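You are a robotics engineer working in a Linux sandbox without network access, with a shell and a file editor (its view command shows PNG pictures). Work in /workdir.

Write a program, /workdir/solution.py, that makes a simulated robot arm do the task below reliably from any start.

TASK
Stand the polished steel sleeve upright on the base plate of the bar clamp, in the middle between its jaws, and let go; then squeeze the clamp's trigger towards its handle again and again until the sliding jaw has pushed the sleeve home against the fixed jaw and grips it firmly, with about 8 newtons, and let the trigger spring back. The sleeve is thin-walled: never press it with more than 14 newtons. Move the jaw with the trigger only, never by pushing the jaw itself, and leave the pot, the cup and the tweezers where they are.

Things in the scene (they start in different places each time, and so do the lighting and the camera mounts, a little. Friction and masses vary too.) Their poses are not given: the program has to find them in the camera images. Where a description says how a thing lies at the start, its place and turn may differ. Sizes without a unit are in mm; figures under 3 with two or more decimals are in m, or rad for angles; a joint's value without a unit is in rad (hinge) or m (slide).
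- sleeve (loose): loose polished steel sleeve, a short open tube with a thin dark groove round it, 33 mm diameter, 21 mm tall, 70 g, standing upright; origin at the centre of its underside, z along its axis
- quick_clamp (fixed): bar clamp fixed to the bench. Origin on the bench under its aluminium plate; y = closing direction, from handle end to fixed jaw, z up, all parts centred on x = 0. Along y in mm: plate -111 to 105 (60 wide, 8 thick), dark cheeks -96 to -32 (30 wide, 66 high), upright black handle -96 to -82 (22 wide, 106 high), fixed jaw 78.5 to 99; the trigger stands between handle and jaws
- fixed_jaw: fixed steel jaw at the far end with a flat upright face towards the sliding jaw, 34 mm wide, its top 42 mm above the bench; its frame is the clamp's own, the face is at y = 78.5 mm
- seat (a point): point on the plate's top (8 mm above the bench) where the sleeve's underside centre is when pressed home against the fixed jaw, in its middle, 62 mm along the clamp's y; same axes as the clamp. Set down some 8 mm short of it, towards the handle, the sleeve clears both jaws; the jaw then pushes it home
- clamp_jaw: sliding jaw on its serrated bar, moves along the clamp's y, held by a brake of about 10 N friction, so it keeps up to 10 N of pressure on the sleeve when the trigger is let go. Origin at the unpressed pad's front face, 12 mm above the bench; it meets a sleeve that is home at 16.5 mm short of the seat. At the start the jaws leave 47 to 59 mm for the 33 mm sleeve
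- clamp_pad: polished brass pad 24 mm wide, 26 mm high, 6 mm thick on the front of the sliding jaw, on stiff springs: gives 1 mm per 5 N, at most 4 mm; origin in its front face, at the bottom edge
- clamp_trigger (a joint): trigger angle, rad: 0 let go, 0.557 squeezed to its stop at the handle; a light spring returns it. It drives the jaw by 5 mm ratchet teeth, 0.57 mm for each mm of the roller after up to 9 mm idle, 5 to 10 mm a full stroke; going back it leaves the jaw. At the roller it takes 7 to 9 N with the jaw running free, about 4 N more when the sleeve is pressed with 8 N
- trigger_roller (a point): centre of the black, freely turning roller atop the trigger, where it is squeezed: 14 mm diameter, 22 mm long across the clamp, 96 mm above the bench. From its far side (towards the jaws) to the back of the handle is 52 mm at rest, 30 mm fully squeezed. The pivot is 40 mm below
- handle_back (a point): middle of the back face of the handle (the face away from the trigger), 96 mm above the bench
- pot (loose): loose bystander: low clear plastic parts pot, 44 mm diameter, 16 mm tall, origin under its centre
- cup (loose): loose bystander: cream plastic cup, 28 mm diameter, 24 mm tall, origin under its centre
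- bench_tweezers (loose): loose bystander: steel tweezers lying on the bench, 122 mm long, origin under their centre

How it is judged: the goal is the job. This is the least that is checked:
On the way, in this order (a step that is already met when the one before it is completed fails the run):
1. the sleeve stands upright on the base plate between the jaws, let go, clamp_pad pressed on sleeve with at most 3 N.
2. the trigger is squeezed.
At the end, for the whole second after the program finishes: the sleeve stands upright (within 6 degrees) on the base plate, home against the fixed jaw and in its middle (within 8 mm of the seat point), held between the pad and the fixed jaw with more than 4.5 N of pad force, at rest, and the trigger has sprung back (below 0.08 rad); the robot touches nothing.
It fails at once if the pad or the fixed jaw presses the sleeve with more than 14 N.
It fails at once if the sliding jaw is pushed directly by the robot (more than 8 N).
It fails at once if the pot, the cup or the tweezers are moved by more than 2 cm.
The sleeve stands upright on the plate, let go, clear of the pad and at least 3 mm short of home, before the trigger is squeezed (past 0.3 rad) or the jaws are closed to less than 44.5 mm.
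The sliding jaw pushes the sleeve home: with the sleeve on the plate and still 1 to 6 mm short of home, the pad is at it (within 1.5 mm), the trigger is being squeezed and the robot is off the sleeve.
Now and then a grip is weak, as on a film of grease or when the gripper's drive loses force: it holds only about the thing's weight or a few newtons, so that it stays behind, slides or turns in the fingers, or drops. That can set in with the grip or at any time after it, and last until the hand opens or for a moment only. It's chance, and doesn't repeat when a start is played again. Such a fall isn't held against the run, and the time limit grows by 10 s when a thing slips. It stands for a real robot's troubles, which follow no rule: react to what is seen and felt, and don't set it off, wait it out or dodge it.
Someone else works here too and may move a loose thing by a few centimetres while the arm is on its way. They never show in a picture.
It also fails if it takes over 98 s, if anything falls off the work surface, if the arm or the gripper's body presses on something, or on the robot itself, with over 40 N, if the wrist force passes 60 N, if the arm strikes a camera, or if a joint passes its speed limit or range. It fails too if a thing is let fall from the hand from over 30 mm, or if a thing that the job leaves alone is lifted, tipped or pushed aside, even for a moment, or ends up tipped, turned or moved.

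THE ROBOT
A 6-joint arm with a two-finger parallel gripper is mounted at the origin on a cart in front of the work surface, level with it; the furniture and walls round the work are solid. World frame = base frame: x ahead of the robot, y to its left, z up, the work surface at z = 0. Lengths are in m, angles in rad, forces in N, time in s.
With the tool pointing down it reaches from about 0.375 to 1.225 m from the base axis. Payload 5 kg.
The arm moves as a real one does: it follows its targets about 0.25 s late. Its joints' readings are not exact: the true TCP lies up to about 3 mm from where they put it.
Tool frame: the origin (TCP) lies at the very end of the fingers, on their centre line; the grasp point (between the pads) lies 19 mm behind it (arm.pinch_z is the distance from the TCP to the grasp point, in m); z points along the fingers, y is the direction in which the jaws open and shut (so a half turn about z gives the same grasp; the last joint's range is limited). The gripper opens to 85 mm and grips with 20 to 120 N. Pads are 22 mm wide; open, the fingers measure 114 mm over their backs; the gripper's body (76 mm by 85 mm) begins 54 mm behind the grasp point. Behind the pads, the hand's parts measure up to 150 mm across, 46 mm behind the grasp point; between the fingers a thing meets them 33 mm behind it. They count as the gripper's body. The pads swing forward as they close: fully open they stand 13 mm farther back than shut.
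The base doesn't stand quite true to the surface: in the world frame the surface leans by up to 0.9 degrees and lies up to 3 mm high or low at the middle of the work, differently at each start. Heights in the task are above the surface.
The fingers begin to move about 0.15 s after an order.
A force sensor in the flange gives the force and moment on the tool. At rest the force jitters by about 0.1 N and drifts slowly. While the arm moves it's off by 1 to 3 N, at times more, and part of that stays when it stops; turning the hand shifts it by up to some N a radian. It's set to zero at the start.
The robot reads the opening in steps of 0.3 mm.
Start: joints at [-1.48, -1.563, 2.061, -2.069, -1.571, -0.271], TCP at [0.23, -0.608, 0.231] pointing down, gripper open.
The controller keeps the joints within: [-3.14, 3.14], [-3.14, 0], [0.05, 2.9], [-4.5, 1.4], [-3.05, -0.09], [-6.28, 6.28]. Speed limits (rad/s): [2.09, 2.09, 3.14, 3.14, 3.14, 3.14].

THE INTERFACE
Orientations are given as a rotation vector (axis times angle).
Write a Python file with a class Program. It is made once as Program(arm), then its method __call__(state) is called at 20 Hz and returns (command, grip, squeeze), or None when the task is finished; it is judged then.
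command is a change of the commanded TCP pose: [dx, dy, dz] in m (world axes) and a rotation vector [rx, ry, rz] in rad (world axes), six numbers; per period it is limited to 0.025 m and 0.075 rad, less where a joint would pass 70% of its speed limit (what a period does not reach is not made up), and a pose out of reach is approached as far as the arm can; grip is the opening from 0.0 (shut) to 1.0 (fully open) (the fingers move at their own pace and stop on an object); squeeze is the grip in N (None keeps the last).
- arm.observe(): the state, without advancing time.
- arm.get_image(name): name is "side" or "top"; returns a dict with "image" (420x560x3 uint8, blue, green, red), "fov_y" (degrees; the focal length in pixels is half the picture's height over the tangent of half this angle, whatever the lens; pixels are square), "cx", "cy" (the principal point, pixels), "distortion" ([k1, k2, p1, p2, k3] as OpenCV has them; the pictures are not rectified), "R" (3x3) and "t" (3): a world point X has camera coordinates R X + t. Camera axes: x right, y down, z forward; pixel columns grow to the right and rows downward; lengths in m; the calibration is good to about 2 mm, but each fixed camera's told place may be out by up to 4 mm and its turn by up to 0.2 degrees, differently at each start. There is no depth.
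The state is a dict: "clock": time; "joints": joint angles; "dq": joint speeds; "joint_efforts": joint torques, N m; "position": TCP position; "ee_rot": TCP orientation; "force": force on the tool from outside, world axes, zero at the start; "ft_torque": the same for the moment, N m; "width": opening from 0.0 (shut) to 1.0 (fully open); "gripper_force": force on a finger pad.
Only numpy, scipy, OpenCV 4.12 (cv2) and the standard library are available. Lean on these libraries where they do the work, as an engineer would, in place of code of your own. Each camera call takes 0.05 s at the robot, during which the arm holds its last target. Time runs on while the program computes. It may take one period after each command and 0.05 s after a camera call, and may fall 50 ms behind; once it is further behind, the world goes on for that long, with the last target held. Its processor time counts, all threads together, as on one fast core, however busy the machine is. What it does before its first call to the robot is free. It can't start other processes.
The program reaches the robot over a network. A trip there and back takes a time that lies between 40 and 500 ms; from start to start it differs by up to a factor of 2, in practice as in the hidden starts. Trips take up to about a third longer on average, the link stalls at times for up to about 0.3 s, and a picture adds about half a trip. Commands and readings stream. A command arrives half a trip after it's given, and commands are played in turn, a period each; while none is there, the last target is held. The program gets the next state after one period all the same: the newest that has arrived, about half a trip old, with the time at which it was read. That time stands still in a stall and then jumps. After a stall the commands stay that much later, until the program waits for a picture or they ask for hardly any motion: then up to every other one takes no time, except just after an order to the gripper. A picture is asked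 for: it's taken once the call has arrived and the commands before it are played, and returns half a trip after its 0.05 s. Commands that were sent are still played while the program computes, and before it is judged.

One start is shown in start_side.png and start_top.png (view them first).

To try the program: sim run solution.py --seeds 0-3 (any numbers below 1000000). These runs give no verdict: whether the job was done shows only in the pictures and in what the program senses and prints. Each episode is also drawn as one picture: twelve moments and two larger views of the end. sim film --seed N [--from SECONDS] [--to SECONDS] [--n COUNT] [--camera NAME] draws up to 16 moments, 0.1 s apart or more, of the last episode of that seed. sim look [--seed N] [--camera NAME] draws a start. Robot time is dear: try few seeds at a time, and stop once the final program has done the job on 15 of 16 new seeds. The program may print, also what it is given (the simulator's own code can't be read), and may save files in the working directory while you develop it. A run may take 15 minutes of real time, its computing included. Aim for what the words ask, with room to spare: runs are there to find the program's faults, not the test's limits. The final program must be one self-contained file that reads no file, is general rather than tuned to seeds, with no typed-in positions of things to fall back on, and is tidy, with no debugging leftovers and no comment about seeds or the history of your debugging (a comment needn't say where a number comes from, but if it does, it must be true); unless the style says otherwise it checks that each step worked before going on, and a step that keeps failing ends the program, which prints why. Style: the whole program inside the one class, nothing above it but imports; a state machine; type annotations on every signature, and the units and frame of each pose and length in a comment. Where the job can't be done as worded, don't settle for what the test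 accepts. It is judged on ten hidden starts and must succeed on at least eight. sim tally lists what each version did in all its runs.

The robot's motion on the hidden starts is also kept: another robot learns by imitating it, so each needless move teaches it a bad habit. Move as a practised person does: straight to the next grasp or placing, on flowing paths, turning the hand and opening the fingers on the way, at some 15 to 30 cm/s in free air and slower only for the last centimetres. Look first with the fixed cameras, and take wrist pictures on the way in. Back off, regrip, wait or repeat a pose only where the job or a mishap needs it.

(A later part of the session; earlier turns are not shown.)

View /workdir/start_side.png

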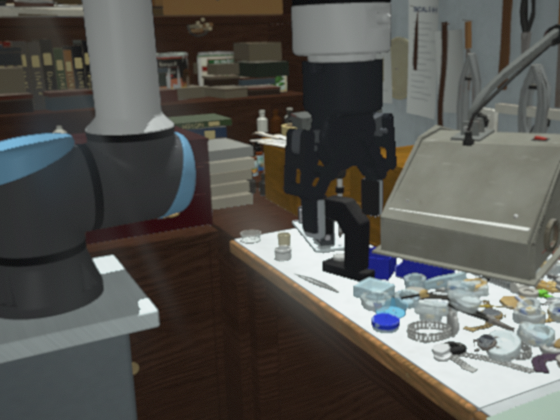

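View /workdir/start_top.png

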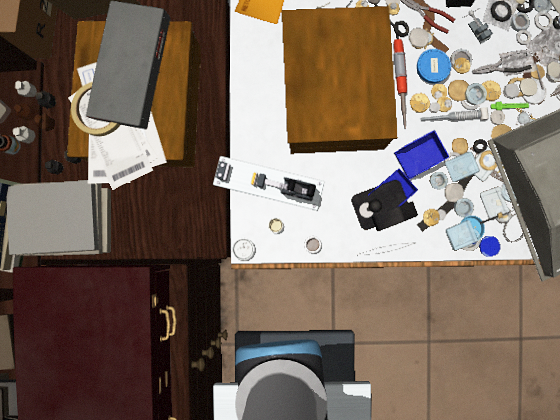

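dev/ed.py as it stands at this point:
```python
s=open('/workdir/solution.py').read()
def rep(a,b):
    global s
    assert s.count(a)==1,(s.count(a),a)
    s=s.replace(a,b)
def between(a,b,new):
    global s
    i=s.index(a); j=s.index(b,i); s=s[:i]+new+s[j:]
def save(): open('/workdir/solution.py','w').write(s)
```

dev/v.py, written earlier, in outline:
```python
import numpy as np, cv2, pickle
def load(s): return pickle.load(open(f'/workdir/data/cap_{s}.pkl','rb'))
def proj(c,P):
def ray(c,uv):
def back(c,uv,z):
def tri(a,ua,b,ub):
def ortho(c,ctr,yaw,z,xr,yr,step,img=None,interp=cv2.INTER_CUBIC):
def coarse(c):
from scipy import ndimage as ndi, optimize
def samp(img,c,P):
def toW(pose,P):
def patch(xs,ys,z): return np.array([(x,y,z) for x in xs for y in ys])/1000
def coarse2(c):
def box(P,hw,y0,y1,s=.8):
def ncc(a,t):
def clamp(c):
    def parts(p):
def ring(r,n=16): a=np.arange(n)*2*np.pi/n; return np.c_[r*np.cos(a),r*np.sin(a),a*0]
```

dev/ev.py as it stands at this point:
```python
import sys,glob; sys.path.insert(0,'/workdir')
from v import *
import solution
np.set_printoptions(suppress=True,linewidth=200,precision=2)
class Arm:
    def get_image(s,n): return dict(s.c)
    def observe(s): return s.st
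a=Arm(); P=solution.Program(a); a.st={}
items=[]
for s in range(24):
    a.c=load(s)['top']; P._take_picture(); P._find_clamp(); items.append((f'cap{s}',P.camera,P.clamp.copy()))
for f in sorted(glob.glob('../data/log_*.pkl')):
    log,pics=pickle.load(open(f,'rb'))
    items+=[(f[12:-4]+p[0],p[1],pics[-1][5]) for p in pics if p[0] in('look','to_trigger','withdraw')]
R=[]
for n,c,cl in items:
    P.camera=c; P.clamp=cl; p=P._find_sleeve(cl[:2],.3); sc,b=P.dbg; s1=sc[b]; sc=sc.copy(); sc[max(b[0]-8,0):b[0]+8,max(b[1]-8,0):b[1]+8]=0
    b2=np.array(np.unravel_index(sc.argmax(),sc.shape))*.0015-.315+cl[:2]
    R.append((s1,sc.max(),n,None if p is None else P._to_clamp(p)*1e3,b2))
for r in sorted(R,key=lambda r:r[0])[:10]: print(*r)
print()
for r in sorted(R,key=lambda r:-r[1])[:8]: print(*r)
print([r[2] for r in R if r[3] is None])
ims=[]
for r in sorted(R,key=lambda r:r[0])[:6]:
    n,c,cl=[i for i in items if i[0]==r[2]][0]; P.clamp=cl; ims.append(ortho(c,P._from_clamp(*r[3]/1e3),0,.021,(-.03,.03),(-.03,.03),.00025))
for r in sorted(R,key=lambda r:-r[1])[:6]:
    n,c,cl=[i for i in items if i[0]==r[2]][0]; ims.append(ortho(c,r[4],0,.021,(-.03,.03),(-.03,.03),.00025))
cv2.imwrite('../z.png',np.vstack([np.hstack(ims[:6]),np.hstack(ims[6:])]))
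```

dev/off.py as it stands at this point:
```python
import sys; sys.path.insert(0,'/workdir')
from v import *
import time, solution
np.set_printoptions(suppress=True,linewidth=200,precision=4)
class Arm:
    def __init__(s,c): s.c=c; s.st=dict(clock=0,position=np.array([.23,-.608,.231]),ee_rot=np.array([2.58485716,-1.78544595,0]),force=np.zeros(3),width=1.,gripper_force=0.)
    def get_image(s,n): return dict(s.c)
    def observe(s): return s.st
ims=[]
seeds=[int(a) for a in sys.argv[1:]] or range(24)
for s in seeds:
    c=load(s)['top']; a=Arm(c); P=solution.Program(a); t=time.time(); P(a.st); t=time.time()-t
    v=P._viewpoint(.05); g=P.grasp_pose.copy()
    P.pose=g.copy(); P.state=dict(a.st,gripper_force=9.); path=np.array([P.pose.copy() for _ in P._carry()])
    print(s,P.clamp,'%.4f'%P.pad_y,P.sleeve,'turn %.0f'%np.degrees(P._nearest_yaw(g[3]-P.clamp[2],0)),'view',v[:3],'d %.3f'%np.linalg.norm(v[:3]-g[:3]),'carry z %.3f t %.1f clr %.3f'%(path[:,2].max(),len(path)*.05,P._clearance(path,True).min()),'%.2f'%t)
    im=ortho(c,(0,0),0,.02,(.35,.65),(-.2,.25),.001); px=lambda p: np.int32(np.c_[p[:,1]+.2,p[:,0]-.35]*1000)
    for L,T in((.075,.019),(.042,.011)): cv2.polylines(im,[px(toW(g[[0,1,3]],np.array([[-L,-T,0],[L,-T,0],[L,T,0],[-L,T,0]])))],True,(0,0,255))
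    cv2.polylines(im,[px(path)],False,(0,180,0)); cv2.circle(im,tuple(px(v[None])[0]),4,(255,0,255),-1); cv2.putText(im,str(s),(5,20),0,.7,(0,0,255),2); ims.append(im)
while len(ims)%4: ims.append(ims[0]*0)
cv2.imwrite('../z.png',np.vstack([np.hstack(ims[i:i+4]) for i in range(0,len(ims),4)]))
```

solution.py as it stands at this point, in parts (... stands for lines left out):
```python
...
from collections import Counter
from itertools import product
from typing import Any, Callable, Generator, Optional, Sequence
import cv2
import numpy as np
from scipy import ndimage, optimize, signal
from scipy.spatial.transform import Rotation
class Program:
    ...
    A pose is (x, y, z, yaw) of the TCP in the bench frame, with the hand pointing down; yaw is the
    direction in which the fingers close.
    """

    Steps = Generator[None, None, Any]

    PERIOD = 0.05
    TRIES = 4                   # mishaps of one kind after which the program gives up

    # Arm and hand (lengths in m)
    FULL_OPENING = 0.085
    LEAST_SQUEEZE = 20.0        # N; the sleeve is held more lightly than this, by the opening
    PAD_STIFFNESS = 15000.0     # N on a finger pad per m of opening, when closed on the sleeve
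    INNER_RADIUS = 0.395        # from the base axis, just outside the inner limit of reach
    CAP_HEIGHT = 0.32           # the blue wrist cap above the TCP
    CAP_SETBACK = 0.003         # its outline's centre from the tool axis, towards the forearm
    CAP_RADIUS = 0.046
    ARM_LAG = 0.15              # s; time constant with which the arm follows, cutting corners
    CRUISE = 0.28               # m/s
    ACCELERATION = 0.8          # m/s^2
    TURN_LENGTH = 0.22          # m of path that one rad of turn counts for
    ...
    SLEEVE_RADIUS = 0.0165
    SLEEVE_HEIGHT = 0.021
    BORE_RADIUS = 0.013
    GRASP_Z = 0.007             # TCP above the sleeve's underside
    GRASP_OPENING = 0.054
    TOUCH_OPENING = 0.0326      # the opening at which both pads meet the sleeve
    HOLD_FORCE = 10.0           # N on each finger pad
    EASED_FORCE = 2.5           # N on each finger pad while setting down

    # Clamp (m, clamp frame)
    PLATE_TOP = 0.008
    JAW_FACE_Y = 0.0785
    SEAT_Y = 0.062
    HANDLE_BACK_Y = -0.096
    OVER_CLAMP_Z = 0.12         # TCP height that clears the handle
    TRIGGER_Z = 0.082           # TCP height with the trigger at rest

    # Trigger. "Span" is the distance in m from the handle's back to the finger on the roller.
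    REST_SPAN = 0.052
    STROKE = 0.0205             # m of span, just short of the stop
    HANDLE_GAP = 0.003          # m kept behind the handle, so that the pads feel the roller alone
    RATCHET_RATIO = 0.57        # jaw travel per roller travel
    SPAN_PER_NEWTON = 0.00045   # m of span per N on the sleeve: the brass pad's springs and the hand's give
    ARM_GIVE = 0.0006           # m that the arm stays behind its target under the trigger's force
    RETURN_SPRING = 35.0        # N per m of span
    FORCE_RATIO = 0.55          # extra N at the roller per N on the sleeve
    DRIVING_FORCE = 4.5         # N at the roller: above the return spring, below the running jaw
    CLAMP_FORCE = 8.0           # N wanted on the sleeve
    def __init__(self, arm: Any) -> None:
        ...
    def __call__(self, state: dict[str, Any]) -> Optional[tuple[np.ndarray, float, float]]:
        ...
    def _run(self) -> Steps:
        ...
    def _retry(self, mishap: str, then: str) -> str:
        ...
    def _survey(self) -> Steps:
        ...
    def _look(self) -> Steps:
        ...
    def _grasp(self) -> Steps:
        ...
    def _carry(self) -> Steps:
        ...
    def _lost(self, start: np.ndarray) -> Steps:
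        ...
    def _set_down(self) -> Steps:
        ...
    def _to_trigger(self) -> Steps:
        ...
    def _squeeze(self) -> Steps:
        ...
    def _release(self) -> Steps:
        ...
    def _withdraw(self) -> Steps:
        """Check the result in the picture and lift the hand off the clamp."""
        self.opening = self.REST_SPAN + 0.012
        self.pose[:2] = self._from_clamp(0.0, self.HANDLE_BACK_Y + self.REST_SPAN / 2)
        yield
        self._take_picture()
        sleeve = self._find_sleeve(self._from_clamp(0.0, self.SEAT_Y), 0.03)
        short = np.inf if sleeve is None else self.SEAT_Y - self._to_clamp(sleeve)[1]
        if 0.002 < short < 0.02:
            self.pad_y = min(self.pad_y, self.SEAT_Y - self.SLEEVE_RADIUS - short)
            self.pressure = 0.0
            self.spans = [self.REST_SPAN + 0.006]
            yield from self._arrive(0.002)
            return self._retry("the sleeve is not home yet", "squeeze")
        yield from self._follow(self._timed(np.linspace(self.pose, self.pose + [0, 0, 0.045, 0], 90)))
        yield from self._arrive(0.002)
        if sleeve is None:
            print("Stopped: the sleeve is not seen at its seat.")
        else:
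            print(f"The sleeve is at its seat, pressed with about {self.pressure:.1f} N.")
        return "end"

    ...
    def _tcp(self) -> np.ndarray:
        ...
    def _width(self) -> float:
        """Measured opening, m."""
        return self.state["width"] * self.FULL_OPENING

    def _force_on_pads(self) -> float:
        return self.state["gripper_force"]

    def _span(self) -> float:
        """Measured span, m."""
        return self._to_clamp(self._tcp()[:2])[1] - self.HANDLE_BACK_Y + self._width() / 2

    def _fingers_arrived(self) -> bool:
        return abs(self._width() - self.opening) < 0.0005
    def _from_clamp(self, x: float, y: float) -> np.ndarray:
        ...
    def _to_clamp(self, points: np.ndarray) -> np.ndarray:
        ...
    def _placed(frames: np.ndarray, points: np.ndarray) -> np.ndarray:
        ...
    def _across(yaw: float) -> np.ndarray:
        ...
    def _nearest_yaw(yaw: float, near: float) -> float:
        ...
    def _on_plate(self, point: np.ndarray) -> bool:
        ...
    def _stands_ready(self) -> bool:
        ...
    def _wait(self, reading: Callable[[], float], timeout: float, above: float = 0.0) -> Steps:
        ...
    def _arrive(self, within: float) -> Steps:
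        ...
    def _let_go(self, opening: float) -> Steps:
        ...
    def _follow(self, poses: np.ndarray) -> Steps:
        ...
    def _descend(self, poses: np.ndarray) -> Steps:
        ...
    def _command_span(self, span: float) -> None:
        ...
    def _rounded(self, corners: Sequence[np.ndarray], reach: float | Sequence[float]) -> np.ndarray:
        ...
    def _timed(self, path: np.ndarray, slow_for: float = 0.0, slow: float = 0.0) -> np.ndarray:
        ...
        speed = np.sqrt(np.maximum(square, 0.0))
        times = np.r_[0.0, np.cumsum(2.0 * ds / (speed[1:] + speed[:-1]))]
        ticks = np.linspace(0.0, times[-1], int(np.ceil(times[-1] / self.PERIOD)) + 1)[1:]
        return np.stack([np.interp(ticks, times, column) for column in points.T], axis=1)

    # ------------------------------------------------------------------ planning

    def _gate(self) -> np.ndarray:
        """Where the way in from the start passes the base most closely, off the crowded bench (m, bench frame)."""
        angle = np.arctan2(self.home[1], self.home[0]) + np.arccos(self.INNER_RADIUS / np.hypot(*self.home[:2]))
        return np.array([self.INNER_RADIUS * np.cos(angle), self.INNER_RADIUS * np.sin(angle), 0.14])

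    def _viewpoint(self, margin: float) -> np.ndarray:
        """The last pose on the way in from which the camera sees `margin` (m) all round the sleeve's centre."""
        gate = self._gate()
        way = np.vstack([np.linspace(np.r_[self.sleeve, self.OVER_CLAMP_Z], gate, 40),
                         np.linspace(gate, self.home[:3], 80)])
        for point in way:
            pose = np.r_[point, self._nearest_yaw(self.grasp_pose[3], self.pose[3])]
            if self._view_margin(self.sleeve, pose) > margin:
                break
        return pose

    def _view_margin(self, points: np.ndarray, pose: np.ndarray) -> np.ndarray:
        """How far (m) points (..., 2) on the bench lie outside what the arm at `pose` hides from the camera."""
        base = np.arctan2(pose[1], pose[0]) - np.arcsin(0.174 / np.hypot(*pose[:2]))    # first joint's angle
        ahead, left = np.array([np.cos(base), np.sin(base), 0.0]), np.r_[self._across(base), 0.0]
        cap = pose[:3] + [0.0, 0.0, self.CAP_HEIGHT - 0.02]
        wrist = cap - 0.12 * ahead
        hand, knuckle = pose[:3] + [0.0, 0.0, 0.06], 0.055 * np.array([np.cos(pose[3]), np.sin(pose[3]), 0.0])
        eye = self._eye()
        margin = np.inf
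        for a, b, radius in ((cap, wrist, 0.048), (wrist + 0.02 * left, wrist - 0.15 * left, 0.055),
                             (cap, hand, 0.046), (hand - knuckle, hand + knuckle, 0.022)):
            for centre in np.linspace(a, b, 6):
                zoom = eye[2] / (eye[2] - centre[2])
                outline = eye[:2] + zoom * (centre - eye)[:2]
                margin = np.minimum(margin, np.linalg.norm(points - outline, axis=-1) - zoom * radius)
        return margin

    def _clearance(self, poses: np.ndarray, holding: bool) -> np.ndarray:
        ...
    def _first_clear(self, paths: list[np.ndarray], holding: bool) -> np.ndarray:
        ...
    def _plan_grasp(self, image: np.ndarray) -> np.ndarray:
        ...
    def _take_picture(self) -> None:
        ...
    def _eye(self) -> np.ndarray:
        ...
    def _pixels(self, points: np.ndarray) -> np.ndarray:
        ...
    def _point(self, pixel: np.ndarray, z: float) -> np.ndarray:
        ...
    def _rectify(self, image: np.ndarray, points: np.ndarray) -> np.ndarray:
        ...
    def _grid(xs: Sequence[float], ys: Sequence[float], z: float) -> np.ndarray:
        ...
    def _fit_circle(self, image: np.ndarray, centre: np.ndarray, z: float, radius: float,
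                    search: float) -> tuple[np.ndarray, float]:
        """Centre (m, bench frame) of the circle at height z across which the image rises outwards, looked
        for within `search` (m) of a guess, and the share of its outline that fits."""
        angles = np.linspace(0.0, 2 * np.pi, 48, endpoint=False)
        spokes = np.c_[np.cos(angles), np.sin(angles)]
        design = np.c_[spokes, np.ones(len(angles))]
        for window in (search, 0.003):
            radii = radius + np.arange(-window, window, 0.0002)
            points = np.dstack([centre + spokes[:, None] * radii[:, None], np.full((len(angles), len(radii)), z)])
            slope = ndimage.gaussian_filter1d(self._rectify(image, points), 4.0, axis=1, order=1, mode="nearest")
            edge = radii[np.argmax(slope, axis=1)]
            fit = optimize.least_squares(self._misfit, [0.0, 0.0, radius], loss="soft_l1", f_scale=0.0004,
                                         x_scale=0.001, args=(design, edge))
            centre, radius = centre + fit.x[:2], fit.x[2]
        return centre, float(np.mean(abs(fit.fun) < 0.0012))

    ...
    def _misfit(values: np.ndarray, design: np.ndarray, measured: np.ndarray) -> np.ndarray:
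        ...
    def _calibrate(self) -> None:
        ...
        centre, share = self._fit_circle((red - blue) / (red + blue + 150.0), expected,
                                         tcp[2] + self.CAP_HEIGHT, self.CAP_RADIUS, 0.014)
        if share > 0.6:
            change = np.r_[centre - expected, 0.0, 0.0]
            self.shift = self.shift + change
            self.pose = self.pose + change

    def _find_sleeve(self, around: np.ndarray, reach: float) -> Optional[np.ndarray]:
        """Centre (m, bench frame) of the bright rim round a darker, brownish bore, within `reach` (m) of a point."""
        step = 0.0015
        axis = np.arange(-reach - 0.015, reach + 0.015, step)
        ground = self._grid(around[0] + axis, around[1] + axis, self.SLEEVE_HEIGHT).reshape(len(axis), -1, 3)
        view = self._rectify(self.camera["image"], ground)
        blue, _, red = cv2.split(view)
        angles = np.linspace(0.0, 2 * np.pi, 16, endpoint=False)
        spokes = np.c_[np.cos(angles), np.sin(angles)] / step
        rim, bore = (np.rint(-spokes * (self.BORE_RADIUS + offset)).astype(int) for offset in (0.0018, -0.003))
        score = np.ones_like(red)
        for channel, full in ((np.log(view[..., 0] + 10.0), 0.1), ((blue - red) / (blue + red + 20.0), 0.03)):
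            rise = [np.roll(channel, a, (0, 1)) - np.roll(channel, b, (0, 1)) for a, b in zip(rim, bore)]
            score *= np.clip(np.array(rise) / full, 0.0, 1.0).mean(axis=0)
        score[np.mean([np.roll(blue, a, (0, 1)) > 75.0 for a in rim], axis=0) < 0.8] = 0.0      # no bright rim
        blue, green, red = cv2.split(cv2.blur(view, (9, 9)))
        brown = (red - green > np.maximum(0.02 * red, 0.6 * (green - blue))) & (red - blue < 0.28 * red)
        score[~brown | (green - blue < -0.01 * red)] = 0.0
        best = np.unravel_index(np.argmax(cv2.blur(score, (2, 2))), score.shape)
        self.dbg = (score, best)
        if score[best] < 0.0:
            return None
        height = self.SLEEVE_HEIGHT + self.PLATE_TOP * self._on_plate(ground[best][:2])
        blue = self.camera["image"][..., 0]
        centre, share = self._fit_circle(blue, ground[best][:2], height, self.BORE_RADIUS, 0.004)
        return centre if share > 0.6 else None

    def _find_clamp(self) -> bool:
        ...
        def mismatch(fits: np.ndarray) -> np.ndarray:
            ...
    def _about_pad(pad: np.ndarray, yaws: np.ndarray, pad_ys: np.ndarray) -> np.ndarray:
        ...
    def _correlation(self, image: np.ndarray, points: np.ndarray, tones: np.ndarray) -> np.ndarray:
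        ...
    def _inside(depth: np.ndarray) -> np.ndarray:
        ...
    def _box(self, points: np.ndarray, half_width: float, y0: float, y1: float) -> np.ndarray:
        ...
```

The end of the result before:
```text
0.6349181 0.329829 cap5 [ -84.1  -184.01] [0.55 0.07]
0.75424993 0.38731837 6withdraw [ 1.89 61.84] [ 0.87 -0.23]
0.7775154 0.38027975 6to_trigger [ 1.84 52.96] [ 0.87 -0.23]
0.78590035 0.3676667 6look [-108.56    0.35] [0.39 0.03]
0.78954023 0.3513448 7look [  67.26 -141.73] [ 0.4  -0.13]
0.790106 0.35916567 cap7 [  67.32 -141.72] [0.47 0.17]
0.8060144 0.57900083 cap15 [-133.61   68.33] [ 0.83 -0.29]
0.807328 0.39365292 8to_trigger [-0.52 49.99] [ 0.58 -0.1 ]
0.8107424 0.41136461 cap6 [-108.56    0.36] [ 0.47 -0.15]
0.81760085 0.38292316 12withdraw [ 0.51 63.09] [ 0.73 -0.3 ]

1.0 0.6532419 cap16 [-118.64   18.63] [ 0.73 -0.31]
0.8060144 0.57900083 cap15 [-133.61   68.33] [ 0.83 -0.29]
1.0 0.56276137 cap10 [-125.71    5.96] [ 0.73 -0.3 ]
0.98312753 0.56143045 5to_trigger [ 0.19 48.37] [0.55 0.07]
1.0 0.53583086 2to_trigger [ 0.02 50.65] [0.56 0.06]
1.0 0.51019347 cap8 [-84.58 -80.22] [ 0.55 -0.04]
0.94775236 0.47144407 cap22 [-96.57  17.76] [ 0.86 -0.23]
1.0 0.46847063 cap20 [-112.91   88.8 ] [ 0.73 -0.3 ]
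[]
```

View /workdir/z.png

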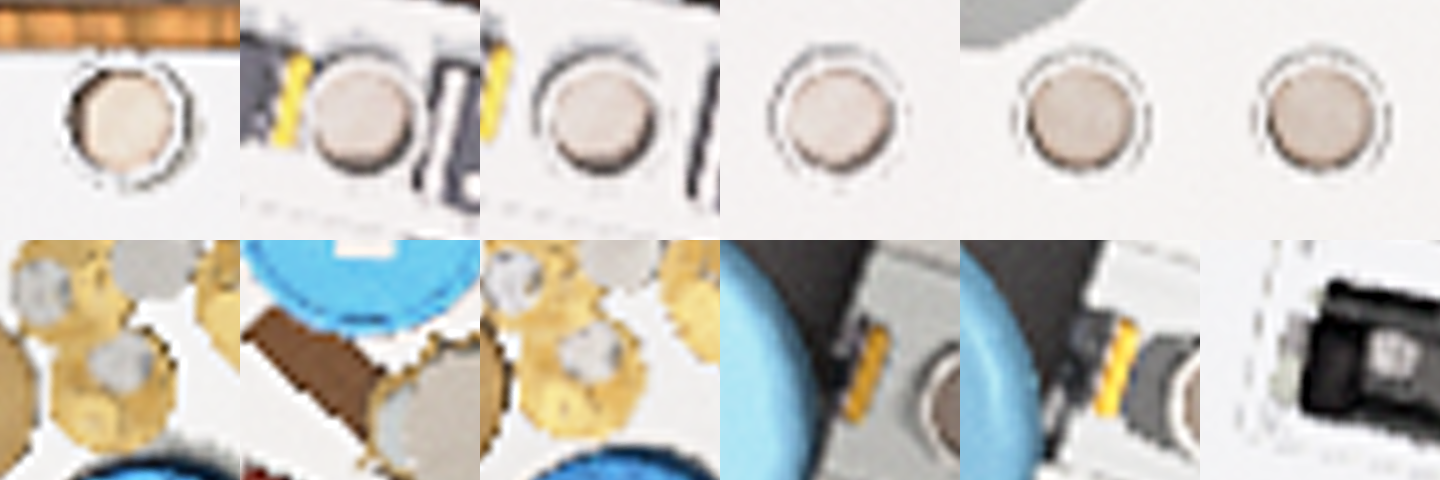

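```bash
cd /workdir; sed -n 60,335p solution.py; grep -n "def _find_sleeve" -A32 solution.py
```

```text
    # Trigger. "Span" is the distance in m from the handle's back to the finger on the roller.
    REST_SPAN = 0.052
    STROKE = 0.0205             # m of span, just short of the stop
    HANDLE_GAP = 0.003          # m kept behind the handle, so that the pads feel the roller alone
    RATCHET_RATIO = 0.57        # jaw travel per roller travel
    SPAN_PER_NEWTON = 0.00045   # m of span per N on the sleeve: the brass pad's springs and the hand's give
    ARM_GIVE = 0.0006           # m that the arm stays behind its target under the trigger's force
    RETURN_SPRING = 35.0        # N per m of span
    FORCE_RATIO = 0.55          # extra N at the roller per N on the sleeve
    DRIVING_FORCE = 4.5         # N at the roller: above the return spring, below the running jaw
    CLAMP_FORCE = 8.0           # N wanted on the sleeve

    def __init__(self, arm: Any) -> None:
        self.arm = arm
        self.states: dict[str, Callable[[], Program.Steps]] = {
            "survey": self._survey, "look": self._look, "grasp": self._grasp, "carry": self._carry,
            "set_down": self._set_down, "to_trigger": self._to_trigger, "squeeze": self._squeeze,
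            "release": self._release, "withdraw": self._withdraw}
        self.machine = self._run()
        self.mishaps: Counter[str] = Counter()
        self.state: dict[str, Any] = {}
        self.camera: dict[str, Any] = {}
        self.bare_image = np.zeros(0)       # top picture without the arm in it
        self.shift = np.zeros(4)            # bench minus world, as a pose difference
        self.pose = np.zeros(4)             # commanded pose, bench frame
        self.sent = np.zeros(4)             # commanded pose as last sent, world frame
        self.home = np.zeros(4)             # pose at the start, bench frame
        self.opening = self.FULL_OPENING    # commanded opening, m
        self.clamp = np.zeros(3)            # (x, y, yaw) of the clamp frame in the bench frame
        self.pad_y = 0.0                    # front of the brass pad, m, clamp frame
        self.sleeve = np.zeros(2)           # where the sleeve was last known, m, bench frame
        self.grasp_pose = np.zeros(4)       # bench frame
        self.in_hand = 0.0                  # the held sleeve's offset across the pads, m
        self.spans: list[float] = []        # spans last commanded, m
        self.running_forces: list[float] = []   # N at the roller with the jaw running free
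        self.touch_span: Optional[float] = None  # span at which the finger meets the resting roller, m
        self.pressure = 0.0                 # N on the sleeve, as felt through the trigger

    def __call__(self, state: dict[str, Any]) -> Optional[tuple[np.ndarray, float, float]]:
        self.state = state
        try:
            next(self.machine)
        except StopIteration:
            return None
        target = self.pose - self.shift     # world frame
        step, self.sent = target - self.sent, target
        return np.r_[step[:3], 0.0, 0.0, step[3]], self.opening / self.FULL_OPENING, self.LEAST_SQUEEZE

    # ------------------------------------------------------------------ states

    def _run(self) -> Steps:
        name = "survey"
        while name != "end":
            name = yield from self.states[name]()

    def _retry(self, mishap: str, then: str) -> str:
        """Count a mishap; the next state is `then`, or the end if it keeps happening."""
        self.mishaps[mishap] += 1
        if self.mishaps[mishap] >= self.TRIES:
            print(f"Giving up: {mishap} ({self.TRIES} times).")
            return "end"
        print(f"{self.state['clock']:.1f} s: {mishap}; trying again.")
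        return then

    def _survey(self) -> Steps:
        """Find the clamp and the sleeve before the arm hides them."""
        closing = Rotation.from_rotvec(self.state["ee_rot"]).as_matrix()[:, 1]
        self.home = np.r_[self.state["position"], np.arctan2(closing[1], closing[0])]
        self.pose, self.sent = self.home.copy(), self.home.copy()
        self._take_picture()
        self.bare_image = self.camera["image"]
        sleeve = self._find_sleeve(self.clamp[:2], 0.3) if self._find_clamp() else None
        if sleeve is None:
            yield
            return self._retry("the clamp or the sleeve is not in the picture", "survey")
        self.sleeve = sleeve
        self.grasp_pose = self._plan_grasp(self.bare_image)
        return "look"

    def _look(self) -> Steps:
        """Go as near as the camera's view allows, and see where the sleeve is now."""
        unseen = "the sleeve is not seen standing"
        gate = self._gate()
        view = self._viewpoint(0.05 + 0.04 * self.mishaps[unseen])
        if self.pose[2] < self.OVER_CLAMP_Z:
            via = [np.r_[self.pose[:2], view[2], self.pose[3]]]
        elif self.pose[1] < gate[1] < view[1]:
            via = [np.r_[gate, view[3]]]
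        else:
            via = []
        if self._force_on_pads() == 0.0:
            self.opening = self.GRASP_OPENING
        yield from self._follow(self._timed(self._rounded([self.pose, *via, view], 0.04)))
        yield from self._arrive(0.004)
        self._take_picture()
        self._calibrate()
        sleeve = self._find_sleeve(self.sleeve, 0.08)
        if sleeve is None:
            sleeve = self._find_sleeve(self.clamp[:2], 0.3)
        if sleeve is None:
            return self._retry(unseen, "look")
        self.sleeve = sleeve
        if self._stands_ready():
            return "to_trigger"
        self.grasp_pose = self._plan_grasp(self.camera["image"])
        return "grasp"

    def _grasp(self) -> Steps:
        """Come down round the sleeve and close on it gently."""
        goal = self.grasp_pose
        self.opening = self.GRASP_OPENING
        heights = (min(0.065, max(self.pose[2], 0.04)), 0.095, self.OVER_CLAMP_Z)
        paths = [self._rounded([self.pose, np.r_[goal[:2], z, goal[3]], goal], 0.03) for z in heights]
        if not (yield from self._descend(self._first_clear(paths, holding=False))):
            return self._retry("the fingers met something on the way down", "look")
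        yield from self._arrive(0.012)
        self.opening = self.TOUCH_OPENING
        yield from self._wait(self._fingers_arrived, 1.5)
        self._take_picture()
        self._calibrate()
        while self._force_on_pads() < 0.75 * self.HOLD_FORCE and self.opening > self.TOUCH_OPENING - 0.0015:
            before = self._force_on_pads()
            self.opening -= (self.HOLD_FORCE - before) / self.PAD_STIFFNESS
            yield from self._wait(self._force_on_pads, 0.7, above=before + 1.0)
            yield
        if self._force_on_pads() < 0.3 * self.HOLD_FORCE or self._width() > self.TOUCH_OPENING + 0.002:
            yield from self._let_go(self.GRASP_OPENING)
            return self._retry("the fingers did not close on the sleeve", "look")
        self.in_hand = float((self.sleeve - self.pose[:2]) @ self._across(self.pose[3]))
        return "carry"

    def _carry(self) -> Steps:
        """Carry the sleeve, as low as is clear, to just above the middle of the gap between the jaws."""
        start = self.pose.copy()
        yaw = self._nearest_yaw(self.clamp[2], start[3])
        middle = (self.pad_y + self.JAW_FACE_Y) / 2
        over = self._from_clamp(0.0, middle) - self.in_hand * self._across(yaw)     # bench frame
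        rise = 0.0 if self._on_plate(self.sleeve) else self.PLATE_TOP
        goal = np.r_[over, start[2] + rise + 0.005, yaw]
        start_x, start_y = self._to_clamp(start[:2])
        vias = [[]]
        for side in np.copysign(1.0, [start_x, -start_x]):
            beside = [self._from_clamp(side * 0.08, y) for y in (-0.1, -0.03) if y > start_y + 0.015]
            beside.append(self._from_clamp(side * 0.055, middle))
            vias += [beside[-1:], beside[-2:], beside]
        paths = []
        for z, via in [*product((0.044, 0.064), vias[:4]), *product((0.08,), vias), (self.OVER_CLAMP_Z + 0.01, [])]:
            track = np.array([start[:2], *via, over])
            run = np.r_[0.0, np.cumsum(np.linalg.norm(np.diff(track, axis=0), axis=1))]
            turn = np.interp(run, [0.0, run[-2 if via else -1] + 1e-9], [start[3], yaw])
            corners = [start, *np.c_[track, np.full(len(run), z), turn], goal]
            paths.append(self._rounded(corners, [0.02, *[0.03] * len(via), 0.02]))
        for self.pose in self._first_clear(paths, holding=True):
            yield
            if self._force_on_pads() < 0.1:
                return (yield from self._lost(start))
        return "set_down"

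    def _lost(self, start: np.ndarray) -> Steps:
        """The sleeve has left the fingers since the grasp at pose `start`: stop and choose how to get it back."""
        where = self._tcp()
        self.sleeve = where[:2] + self.in_hand * self._across(self.pose[3])
        self.opening = self.GRASP_OPENING
        stayed_behind = where[2] - start[2] < 0.02 and np.linalg.norm(where[:2] - start[:2]) < 0.004
        if stayed_behind:
            self.grasp_pose = start
            yield from self._wait(self._fingers_arrived, 1.5)
        return self._retry("the sleeve slipped from the fingers", "grasp" if stayed_behind else "look")

    def _set_down(self) -> Steps:
        """Lower until the plate takes the sleeve, and open. The grip is eased first, so that the sleeve
        slides in the fingers rather than being pressed onto the plate."""
        lowest = self.PLATE_TOP + self.GRASP_Z - 0.003      # TCP height, m, bench frame
        eased = np.interp(self.EASED_FORCE, [0.0, self._force_on_pads()], [self.TOUCH_OPENING, self.opening])
        recent = [self.state["force"][2]]
        deadline = self.state["clock"] + 4.0
        while self._tcp()[2] > lowest + 0.0005 and self.state["clock"] < deadline and self._force_on_pads() > 0.1:
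            if self._tcp()[2] < self.pose[2] + 0.006:
                self.opening = eased
                if self.state["force"][2] > np.median(recent[-8:]) + 1.8:
                    self.pose[2] = max(self.pose[2], self._tcp()[2])
                    break
            recent.append(self.state["force"][2])
            self.pose[2] = max(self.pose[2] - 0.01 * self.PERIOD, min(self.pose[2], self._tcp()[2] - 0.004), lowest)
            yield
        self.sleeve = self.pose[:2] + self.in_hand * self._across(self.pose[3])
        if not (yield from self._let_go(0.048)):
            print("Giving up: the fingers do not open.")
            return "end"
        return "to_trigger"

    def _to_trigger(self) -> Steps:
        """Straddle the trigger and the handle, then check that the sleeve stands ready."""
        yaw = self._nearest_yaw(self.clamp[2] + np.pi / 2, self.pose[3] + 0.1)
        middle = self._from_clamp(0.0, self.HANDLE_BACK_Y + self.REST_SPAN / 2)     # bench frame
        via = []
        if self.pose[2] < 0.05:
            via = [np.r_[self.pose[:2], 0.065, self.pose[3]],
                   np.r_[self._from_clamp(0.0, 0.015), self.OVER_CLAMP_Z, yaw - 0.6]]
        points = [self.pose, *via, np.r_[middle, self.OVER_CLAMP_Z + 0.002, yaw], np.r_[middle, self.TRIGGER_Z, yaw]]
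        poses = self._timed(self._rounded(points, [0.025] * len(via) + [0.014]), slow_for=0.025, slow=0.08)
        top = int(np.argmax(poses[:, 2] > 0.07))
        yield from self._follow(poses[:top])
        self.opening = self.REST_SPAN + 0.012
        if not (yield from self._descend(poses[top:])):
            return self._retry("the fingers met the clamp on the way down", "look")
        yield from self._arrive(0.002)
        self._take_picture()
        self._calibrate()
        sleeve = self._find_sleeve(self.sleeve, 0.04)
        if sleeve is not None:
            self.sleeve = sleeve
        if sleeve is None or not self._stands_ready():
            return self._retry("the sleeve does not stand ready between the jaws", "look")
        self.spans = [self.REST_SPAN + 0.006]
        return "squeeze"

    def _squeeze(self) -> Steps:
        """One stroke of the trigger, cut short when the sleeve is pressed hard enough.

        Readings come late, so the command never leads the last reading by more than the travel that
        would bring the sleeve to just over the wanted force.
        """
        pressing_y = self.SEAT_Y - self.SLEEVE_RADIUS       # pad_y at which the pressing starts
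        span, pad_before = self._span(), self.pad_y
        progress = (span, self.state["clock"])
        while self.pressure < self.CLAMP_FORCE - 0.3 and self.state["clock"] < progress[1] + 1.5:
            previous, span = span, min(span, self._span())
            force = 2.0 * self._force_on_pads()             # the reading is the mean of both pads
            if self.touch_span is None and force > 0.8:
                self.touch_span = float(np.clip(span + 0.0005, self.REST_SPAN - 0.004, self.REST_SPAN + 0.004))
            if force > self.DRIVING_FORCE:
                self.pad_y += self.RATCHET_RATIO * (previous - span)
                level = force - self.RETURN_SPRING * (self.REST_SPAN - span)
                if self.pad_y > pressing_y - 0.002 and self.running_forces:
                    running = np.percentile(self.running_forces, 25)    # of the slow moments: speed adds drag
                    self.pressure = max(self.pressure, (level - running) / self.FORCE_RATIO)
                else:
                    self.running_forces.append(level)
            end = (self.touch_span or self.REST_SPAN) - self.STROKE
            if span < end + 0.0015:
                break
            if span < progress[0] - 0.0003:
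                progress = (span, self.state["clock"])
            lead = max(0.0, pressing_y - 0.002 - self.pad_y) / self.RATCHET_RATIO + self.ARM_GIVE
            lead += (self.CLAMP_FORCE + 0.7 - self.pressure) * self.SPAN_PER_NEWTON
            lead += 0.001 * (force < self.DRIVING_FORCE)
            step = np.clip(0.5 * (self.spans[-1] - max(end, span - lead)), 0.0, 0.022 * self.PERIOD)
            self._command_span(self.spans[-1] - step)
            yield
        if self.pad_y < pad_before + 0.001 and self.pressure < self.CLAMP_FORCE - 1.0:
            return self._retry("the trigger does not move the jaw", "release")
        if self.pad_y > pressing_y + 0.012:
            print("Giving up: the jaw has passed the seat without pressing the sleeve.")
            return "withdraw"
        return "release"

    def _release(self) -> Steps:
        """Let the trigger spring back; squeeze again unless the sleeve is pressed."""
        clear = (self.touch_span or self.REST_SPAN) + 0.003     # span, m
        deadline = self.state["clock"] + 3.0
        while self._span() < clear - 0.002:
            if self.state["clock"] > deadline:
                return self._retry("the finger does not leave the trigger", "release")
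            self._command_span(min(clear, self.spans[-1] + 0.06 * self.PERIOD))
            yield
        return "withdraw" if self.pressure >= self.CLAMP_FORCE - 1.0 else "squeeze"

    def _withdraw(self) -> Steps:
        """Check the result in the picture and lift the hand off the clamp."""
        self.opening = self.REST_SPAN + 0.012
        self.pose[:2] = self._from_clamp(0.0, self.HANDLE_BACK_Y + self.REST_SPAN / 2)
        yield
        self._take_picture()
        sleeve = self._find_sleeve(self._from_clamp(0.0, self.SEAT_Y), 0.03)
        short = np.inf if sleeve is None else self.SEAT_Y - self._to_clamp(sleeve)[1]
669:    def _find_sleeve(self, around: np.ndarray, reach: float) -> Optional[np.ndarray]:
670-        """Centre (m, bench frame) of the bright rim round a darker, brownish bore, within `reach` (m) of a point."""
671-        step = 0.0015
672-        axis = np.arange(-reach - 0.015, reach + 0.015, step)
673-        ground = self._grid(around[0] + axis, around[1] + axis, self.SLEEVE_HEIGHT).reshape(len(axis), -1, 3)
674-        view = self._rectify(self.camera["image"], ground)
675-        blue, _, red = cv2.split(view)
676-        angles = np.linspace(0.0, 2 * np.pi, 16, endpoint=False)
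677-        spokes = np.c_[np.cos(angles), np.sin(angles)] / step
678-        rim, bore = (np.rint(-spokes * (self.BORE_RADIUS + offset)).astype(int) for offset in (0.0018, -0.003))
679-        score = np.ones_like(red)
680-        for channel, full in ((np.log(view[..., 0] + 10.0), 0.1), ((blue - red) / (blue + red + 20.0), 0.03)):
681-            rise = [np.roll(channel, a, (0, 1)) - np.roll(channel, b, (0, 1)) for a, b in zip(rim, bore)]
682-            score *= np.clip(np.array(rise) / full, 0.0, 1.0).mean(axis=0)
683-        score[np.mean([np.roll(blue, a, (0, 1)) > 75.0 for a in rim], axis=0) < 0.8] = 0.0      # no bright rim
684-        blue, green, red = cv2.split(cv2.blur(view, (9, 9)))
685-        brown = (red - green > np.maximum(0.02 * red, 0.6 * (green - blue))) & (red - blue < 0.28 * red)
686-        score[~brown | (green - blue < -0.01 * red)] = 0.0
687-        best = np.unravel_index(np.argmax(cv2.blur(score, (2, 2))), score.shape)
688-        self.dbg = (score, best)
689-        if score[best] < 0.0:
690-            return None
691-        height = self.SLEEVE_HEIGHT + self.PLATE_TOP * self._on_plate(ground[best][:2])
692-        blue = self.camera["image"][..., 0]
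693-        centre, share = self._fit_circle(blue, ground[best][:2], height, self.BORE_RADIUS, 0.004)
694-        return centre if share > 0.6 else None
695-
696-    def _find_clamp(self) -> bool:
697-        """Set `clamp` and `pad_y`: try the clamp's dark parts against each brass-coloured bar, then refine."""
698-        image = self.camera["image"].astype(np.float32)
699-        blue, green, red = cv2.split(image)
700-        grey = image.mean(axis=2)
701-        brass = (np.minimum(red, 1.3 * green) - blue) / (red + 40.0)
```

```bash
cd /workdir/dev; python3 - <<'E'
from ed import *
import ed
rep('''            "survey": self._survey, "look": self._look, "grasp": self._grasp, "carry": self._carry,
            "set_down": self._set_down, "to_trigger": self._to_trigger, "squeeze": self._squeeze,
            "release": self._release, "withdraw": self._withdraw}''','''            "survey": self._survey, "approach": self._approach, "back_off": self._back_off, "look": self._look,
            "grasp": self._grasp, "carry": self._carry, "set_down": self._set_down, "to_trigger": self._to_trigger,
            "squeeze": self._squeeze, "release": self._release, "withdraw": self._withdraw}''')
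between('''        return "look"

    def _look''','''        yield from self._arrive(0.004)''','''        return "approach"

    def _approach(self) -> Steps:
        """Go as near to the sleeve as the camera's view allows, so that a late move of it is still seen."""
        gate = self._gate()
        for z in (0.07, 0.095, self.OVER_CLAMP_Z):
            view = self._viewpoint(0.035, z)
            via = []
            if view[1] > gate[1]:
                via = [np.r_[gate, min(z + np.linalg.norm(view[:2] - gate), max(z, 0.11)), view[3]]]
            path = self._rounded([self.pose, *via, view], 0.04)
            if self._clearance(path, holding=False).min() > 0.015:
                break
        self.opening = self.GRASP_OPENING
        yield from self._follow(self._timed(path))
        return "look"

    def _back_off(self) -> Steps:
        """After a mishap, rise and give the camera a wider view of where the sleeve should be."""
        view = self._viewpoint(0.07 + 0.04 * max(0, self.mishaps[self.UNSEEN] - 1), self.OVER_CLAMP_Z + 0.005)
        above = np.r_[self.pose[:2], view[2], self.pose[3]]
        paths = [self._rounded([self.pose, above, view], reach) for reach in (0.04, 0.008)]
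        yield from self._follow(self._first_clear(paths, holding=False))
        return "look"

    def _look(self) -> Steps:
        """See where the sleeve is now, and plan the grasp."""
''')
rep('return self._retry(unseen, "look")','return self._retry(self.UNSEEN, "back_off")')
rep("after which the program gives up\n","after which the program gives up\n    UNSEEN = \"the sleeve is not seen standing\"\n")
ed.s=ed.s.replace('down", "look")','down", "back_off")').replace('sleeve", "look")','sleeve", "back_off")').replace('jaws", "look")','jaws", "back_off")').replace('else "look")','else "back_off")')
rep("heights = (min(0.065, max(self.pose[2], 0.04)), 0.095, self.OVER_CLAMP_Z)\n        paths = [self._rounded([self.pose, np.r_[goal[:2], z, goal[3]], goal], 0.03) for z in heights]",
'''above = np.r_[self.pose[:2], self.OVER_CLAMP_Z, self.pose[3]]
        paths = [self._rounded([self.pose, *via, np.r_[goal[:2], z, goal[3]], goal], 0.025)
                 for z, via in ((0.065, []), (0.095, []), (self.OVER_CLAMP_Z, []), (self.OVER_CLAMP_Z, [above]))]''')
between("        vias = [[]]\n","        for self.pose in self._first_clear(paths, holding=True)",'''        side = np.sign(self._to_clamp(np.zeros(2))[0])      # the clamp's side that faces the robot
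        vias = [[]]
        if side * start_x > 0.06:                           # only that side is known to be free of furniture
            beside_gap = self._from_clamp(side * 0.055, middle)
            vias.append([beside_gap])
            if start_y < -0.045:
                vias.append([self._from_clamp(side * 0.08, -0.03), beside_gap])
        routes = [*product((0.044, 0.064, 0.08), vias, [0.02]), *product([0.135], [[]], (0.06, 0.04, 0.02))]
        paths = []
        for z, via, rounding in routes:
            track = np.array([start[:2], *via, over])
            run = np.r_[0.0, np.cumsum(np.linalg.norm(np.diff(track, axis=0), axis=1))]
            turn = np.interp(run, [0.0, run[-2 if via else -1] + 1e-9], [start[3], yaw])
            corners = [start, *np.c_[track, np.full(len(run), z), turn], goal]
            paths.append(self._rounded(corners, [rounding, *[0.03] * len(via), rounding]))
''')
between("        pressing_y = self.SEAT_Y - self.SLEEVE_RADIUS       # pad_y","    def _release",'''        self.least_span, pad_before = self._span(), self.pad_y
        moved_to, moved_at = self.least_span, self.state["clock"]
        while self.state["clock"] < moved_at + 1.5:
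            pressure = self._feel_trigger()
            end = (self.touch_span or self.REST_SPAN) - self.STROKE     # span, m
            if self.pressure > self.CLAMP_FORCE - 0.5 or (self.least_span < end + 0.0015 and self.running_forces):
                break
            if self.least_span < moved_to - 0.0003:
                moved_to, moved_at = self.least_span, self.state["clock"]
            lead = max(0.0, self.PRESSING_Y - 0.002 - self.pad_y) / self.RATCHET_RATIO + self.ARM_GIVE     # m
            lead += (self.CLAMP_FORCE + 0.5 - pressure) * self.SPAN_PER_NEWTON
            if self._force_on_roller() < self.DRIVING_FORCE:
                lead += 0.001                               # the linkage gives this much before the jaw moves
            step = 0.5 * (self.spans[-1] - max(end, self.least_span - lead))
            self._command_span(self.spans[-1] - np.clip(step, 0.0, self.SQUEEZE_SPEED * self.PERIOD))
            yield
        if self.pad_y > self.PRESSING_Y + 0.01:
            print("Giving up: the jaw has passed the seat without pressing the sleeve.")
            return "end"
        if self.pad_y < pad_before + 0.001 and self.pressure < self.CLAMP_FORCE - 1.0:
            return self._retry("the trigger does not move the jaw", "release")
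        return "release"

''')
rep('''            self._command_span(min(clear, self.spans[-1] + 0.06 * self.PERIOD))
            yield
''','''            self._command_span(min(clear, self.spans[-1] + self.RELEASE_SPEED * self.PERIOD))
            yield
            self._feel_trigger()
''')
rep("self.pad_y = min(self.pad_y, self.SEAT_Y - self.SLEEVE_RADIUS - short)","self.pad_y = min(self.pad_y, self.PRESSING_Y - short)")
rep("    HANDLE_BACK_Y = -0.096\n","    PRESSING_Y = 0.0455         # where the pad meets a sleeve that is home\n    HANDLE_BACK_Y = -0.096\n")
rep("    CLAMP_FORCE = 8.0 ","    SQUEEZE_SPEED = 0.022       # m/s of span\n    RELEASE_SPEED = 0.06        # m/s of span\n    CLAMP_FORCE = 8.0 ")
rep("        self.running_forces: list","        self.least_span = 0.0               # least span measured in this stroke, m\n        self.felt_at = 0.0                  # time of the last trigger reading used\n        self.running_forces: list")
rep('''    def _span(self) -> float:''','''    def _force_on_roller(self) -> float:
        """The pads' reading is the mean of both, and only one of them is on the trigger."""
        return 2.0 * self._force_on_pads()

    def _feel_trigger(self) -> float:
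        """Follow the jaw's travel and the pressure on the sleeve; returns the pressure as it reads now.

        The force at the roller ripples at speed, so only the slow moments count as measurements.
        """
        force, span = self._force_on_roller(), self._span()
        advance, self.least_span = self.least_span - span, min(self.least_span, span)
        slow = self.state["clock"] > self.felt_at and -0.0001 < advance < 0.0003
        self.felt_at = self.state["clock"]
        if self.touch_span is None and force > 0.1:
            self.touch_span = float(np.clip(span + 0.0005, self.REST_SPAN - 0.003, self.REST_SPAN + 0.003))
        if force < self.DRIVING_FORCE:
            return self.pressure
        self.pad_y += self.RATCHET_RATIO * max(advance, 0.0)
        force -= self.RETURN_SPRING * (self.REST_SPAN - span)
        if self.pad_y < self.PRESSING_Y - 0.002 or not self.running_forces:
            if slow:
                self.running_forces.append(force)
            return self.pressure
        pressure = (force - min(np.median(self.running_forces), self.MOST_RUNNING_FORCE)) / self.FORCE_RATIO
        if slow:
            self.pressure = max(self.pressure, pressure)
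        return max(self.pressure, pressure)

    def _span(self) -> float:''')
rep("    SQUEEZE_SPEED","    MOST_RUNNING_FORCE = 9.0    # N at the roller with the jaw running free\n    SQUEEZE_SPEED")
between("    def _gate","    def _view_margin",'''    def _gate(self) -> np.ndarray:
        """(x, y), m, bench frame, where the way in passes the base most closely, keeping off the crowded bench."""
        angle = np.arctan2(self.home[1], self.home[0]) + np.arccos(self.INNER_RADIUS / np.hypot(*self.home[:2]))
        return self.INNER_RADIUS * np.array([np.cos(angle), np.sin(angle)])

    def _viewpoint(self, margin: float, z: float) -> np.ndarray:
        """The last pose on the way in, at height z (m), that leaves `margin` (m) round the sleeve's centre in view."""
        gate = self._gate()
        for point in np.vstack([np.linspace(self.sleeve, gate, 50), np.linspace(gate, self.home[:2], 100)]):
            pose = np.r_[point, z, self._nearest_yaw(self.grasp_pose[3], self.pose[3])]
            if self._view_margin(self.sleeve, pose) > margin:
                break
        return pose

''')
rep("(np.log(view[..., 0] + 10.0), 0.1)","(np.log(blue + 10.0), 0.07)")
between("        best = np.unravel_index(np.argmax(cv2.blur","    def _find_clamp",'''        score = cv2.blur(score, (2, 2))
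        for _ in range(4):
            _, best, _, (column, row) = cv2.minMaxLoc(score)
            if best < 0.45:
                break
            guess = ground[row, column, :2]
            height = self.SLEEVE_HEIGHT + self.PLATE_TOP * self._on_plate(guess)
            centre, share = self._fit_circle(self.camera["image"][..., 0], guess, height, self.BORE_RADIUS, 0.004)
            if share > 0.7:
                return centre
            cv2.circle(score, (column, row), 8, 0.0, -1)
        return None

''')
rep('''        for window in (search, 0.003):
            radii = radius +''','''        found = radius
        for window in (search, 0.003):
            radii = found +''')
rep("[0.0, 0.0, radius], loss","[0.0, 0.0, found], loss")
rep("centre, radius = centre + fit.x[:2], fit.x[2]","centre, found = centre + fit.x[:2], fit.x[2]")
rep("return centre, float(np.mean(abs(fit.fun) < 0.0012))","return centre, float(np.mean(abs(fit.fun) < 0.0012)) * (abs(found - radius) < 0.0015)")
rep("self._find_sleeve(self.clamp[:2], 0.3) if","self._find_sleeve(self.clamp[:2], 0.28) if")
rep("self._find_sleeve(self.clamp[:2], 0.3)","self._find_sleeve(self.clamp[:2], 0.28)")
save()
E
cat > ev.py <<'E'
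import sys,glob; sys.path.insert(0,'/workdir')
from v import *
import solution
np.set_printoptions(suppress=True,linewidth=200,precision=2)
class Arm:
    def get_image(s,n): return dict(s.c)
    def observe(s): return s.st
a=Arm(); P=solution.Program(a); a.st={}
items=[]
for s in range(24):
    a.c=load(s)['top']; P._take_picture(); P._find_clamp(); items.append((f'cap{s}',P.camera,P.clamp.copy()))
for f in sorted(glob.glob('../data/log_*.pkl')):
    log,pics=pickle.load(open(f,'rb'))
    items+=[(f[12:-4]+p[0],p[1],pics[-1][5]) for p in pics if p[0] in('look','to_trigger','withdraw')]
orig=P._fit_circle; sh=[]
def fc(*k):
    r=orig(*k); sh.append(r[1]); return r
P._fit_circle=fc; T=[];F=[]
for n,c,cl in items:
    P.camera=c; P.clamp=cl; sh.clear(); p=P._find_sleeve(cl[:2],.28)
    if p is None: print('MISS',n,sh); continue
    T.append((sh[-1],len(sh),n))
    im=c['image'].copy(); cv2.circle(im,tuple(np.int32(proj(c,[*p,.02]))),11,(240,240,240),-1); P.camera=dict(c,image=im); sh.clear()
    if P._find_sleeve(cl[:2],.28) is not None: print('FALSE',n)
    F.append(max(sh or [0]))
print(len(items),sorted(T)[:6],max(t[1] for t in T),sorted(F)[-5:])
E
python3 ev.py
sed -i 's/v=P._viewpoint(.05); g=P.grasp_pose.copy()/g=P.grasp_pose.copy(); ap=np.array([P.pose.copy() for _ in P._approach()]); v=ap[-1]; q=P._grasp(); dn=[]\n    for _ in q:\n        dn.append(P.pose.copy())\n        if P.pose[2]<g[2]+1e-6: break\n    from scipy.signal import lfilter; dn=np.array(dn+[dn[-1]]*10); dn=v+lfilter([.28],[1,-.72],dn-v,axis=0); k=np.argmax(dn[:,2]<.026); print("lat %.1f"%(1e3*np.linalg.norm(dn[k,:2]-g[:2])),end=" ")/' off.py
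sed -i 's/cv2.polylines(im,\[px(path)\],False,(0,180,0));/cv2.polylines(im,[px(path)],False,(0,180,0)); cv2.polylines(im,[px(ap)],False,(255,0,255));/; s/print(s,P.clamp,.%.4f.%P.pad_y,P.sleeve,/print(s,/' off.py; python3 off.py
```

```text
64 [(np.float64(0.9791666666666666), 1, '6withdraw'), (np.float64(0.9791666666666666), 1, 'cap12'), (np.float64(1.0), 1, '0look'), (np.float64(1.0), 1, '0to_trigger'), (np.float64(1.0), 1, '0withdraw'), (np.float64(1.0), 1, '11look')] 1 [np.float64(0.5416666666666666), np.float64(0.5625), np.float64(0.625), np.float64(0.625), np.float64(0.6458333333333334)]
lat 1.6 0 turn 50 view [ 0.4152 -0.0662  0.07  ] d 0.129 carry z 0.064 t 2.1 clr 0.010 0.94
lat 1.6 1 turn 0 view [0.4005 0.0087 0.07  ] d 0.119 carry z 0.044 t 1.3 clr 0.010 0.64
lat 1.6 2 turn -45 view [ 0.4053 -0.0706  0.07  ] d 0.108 carry z 0.080 t 2.2 clr 0.012 0.75
lat 1.3 3 turn 50 view [ 0.4095 -0.0712  0.07  ] d 0.125 carry z 0.064 t 2.1 clr 0.009 0.58
lat 1.3 4 turn 55 view [ 0.4106 -0.0663  0.07  ] d 0.125 carry z 0.064 t 2.1 clr 0.008 0.57
lat 1.1 5 turn 5 view [ 0.3664 -0.1535  0.07  ] d 0.100 carry z 0.064 t 2.2 clr 0.013 0.54
lat 1.6 6 turn 0 view [ 0.4157 -0.0247  0.07  ] d 0.119 carry z 0.064 t 1.7 clr 0.009 0.56
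lat 1.6 7 turn 0 view [ 0.4529 -0.0543  0.07  ] d 0.117 carry z 0.135 t 2.2 clr 0.009 0.57
lat 1.2 8 turn -35 view [ 0.4151 -0.0717  0.07  ] d 0.102 carry z 0.080 t 2.0 clr 0.008 0.59
lat 1.2 9 turn -5 view [ 0.4331 -0.0098  0.07  ] d 0.121 carry z 0.044 t 1.2 clr 0.013 0.56
lat 1.3 10 turn 0 view [ 0.3989 -0.0554  0.07  ] d 0.104 carry z 0.064 t 1.7 clr 0.010 0.63
lat 1.2 11 turn 40 view [ 0.4002 -0.0503  0.07  ] d 0.109 carry z 0.064 t 2.0 clr 0.007 0.59
lat 1.3 12 turn -5 view [ 0.4023 -0.0611  0.07  ] d 0.105 carry z 0.064 t 1.8 clr 0.008 0.64
lat 1.3 13 turn 10 view [ 0.4084 -0.0086  0.07  ] d 0.122 carry z 0.064 t 1.7 clr 0.008 0.59
lat 1.3 14 turn 0 view [ 0.3989 -0.1008  0.07  ] d 0.104 carry z 0.135 t 2.3 clr 0.010 0.63
lat 1.2 15 turn 45 view [ 0.4058 -0.0059  0.07  ] d 0.132 carry z 0.044 t 1.7 clr 0.010 0.57
lat 1.3 16 turn -5 view [ 0.4024 -0.0548  0.07  ] d 0.105 carry z 0.044 t 1.4 clr 0.013 0.64
lat 1.3 17 turn 30 view [ 0.3928 -0.0868  0.07  ] d 0.105 carry z 0.064 t 1.9 clr 0.009 0.60
lat 1.2 18 turn 50 view [ 0.4232 -0.0476  0.07  ] d 0.132 carry z 0.044 t 1.7 clr 0.010 0.66
lat 1.3 19 turn -50 view [ 0.3965 -0.0556  0.07  ] d 0.115 carry z 0.080 t 2.2 clr 0.010 0.56
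lat 1.3 20 turn 20 view [ 0.4084 -0.0017  0.07  ] d 0.113 carry z 0.064 t 1.7 clr 0.009 0.58
lat 1.2 21 turn 0 view [ 0.4136 -0.0914  0.07  ] d 0.101 carry z 0.135 t 2.2 clr 0.007 0.54
lat 1.4 22 turn 0 view [ 0.4179 -0.0101  0.07  ] d 0.116 carry z 0.044 t 1.2 clr 0.013 0.61
lat 1.5 23 turn -5 view [ 0.3723 -0.1335  0.07  ] d 0.098 carry z 0.064 t 2.2 clr 0.009 0.69
```

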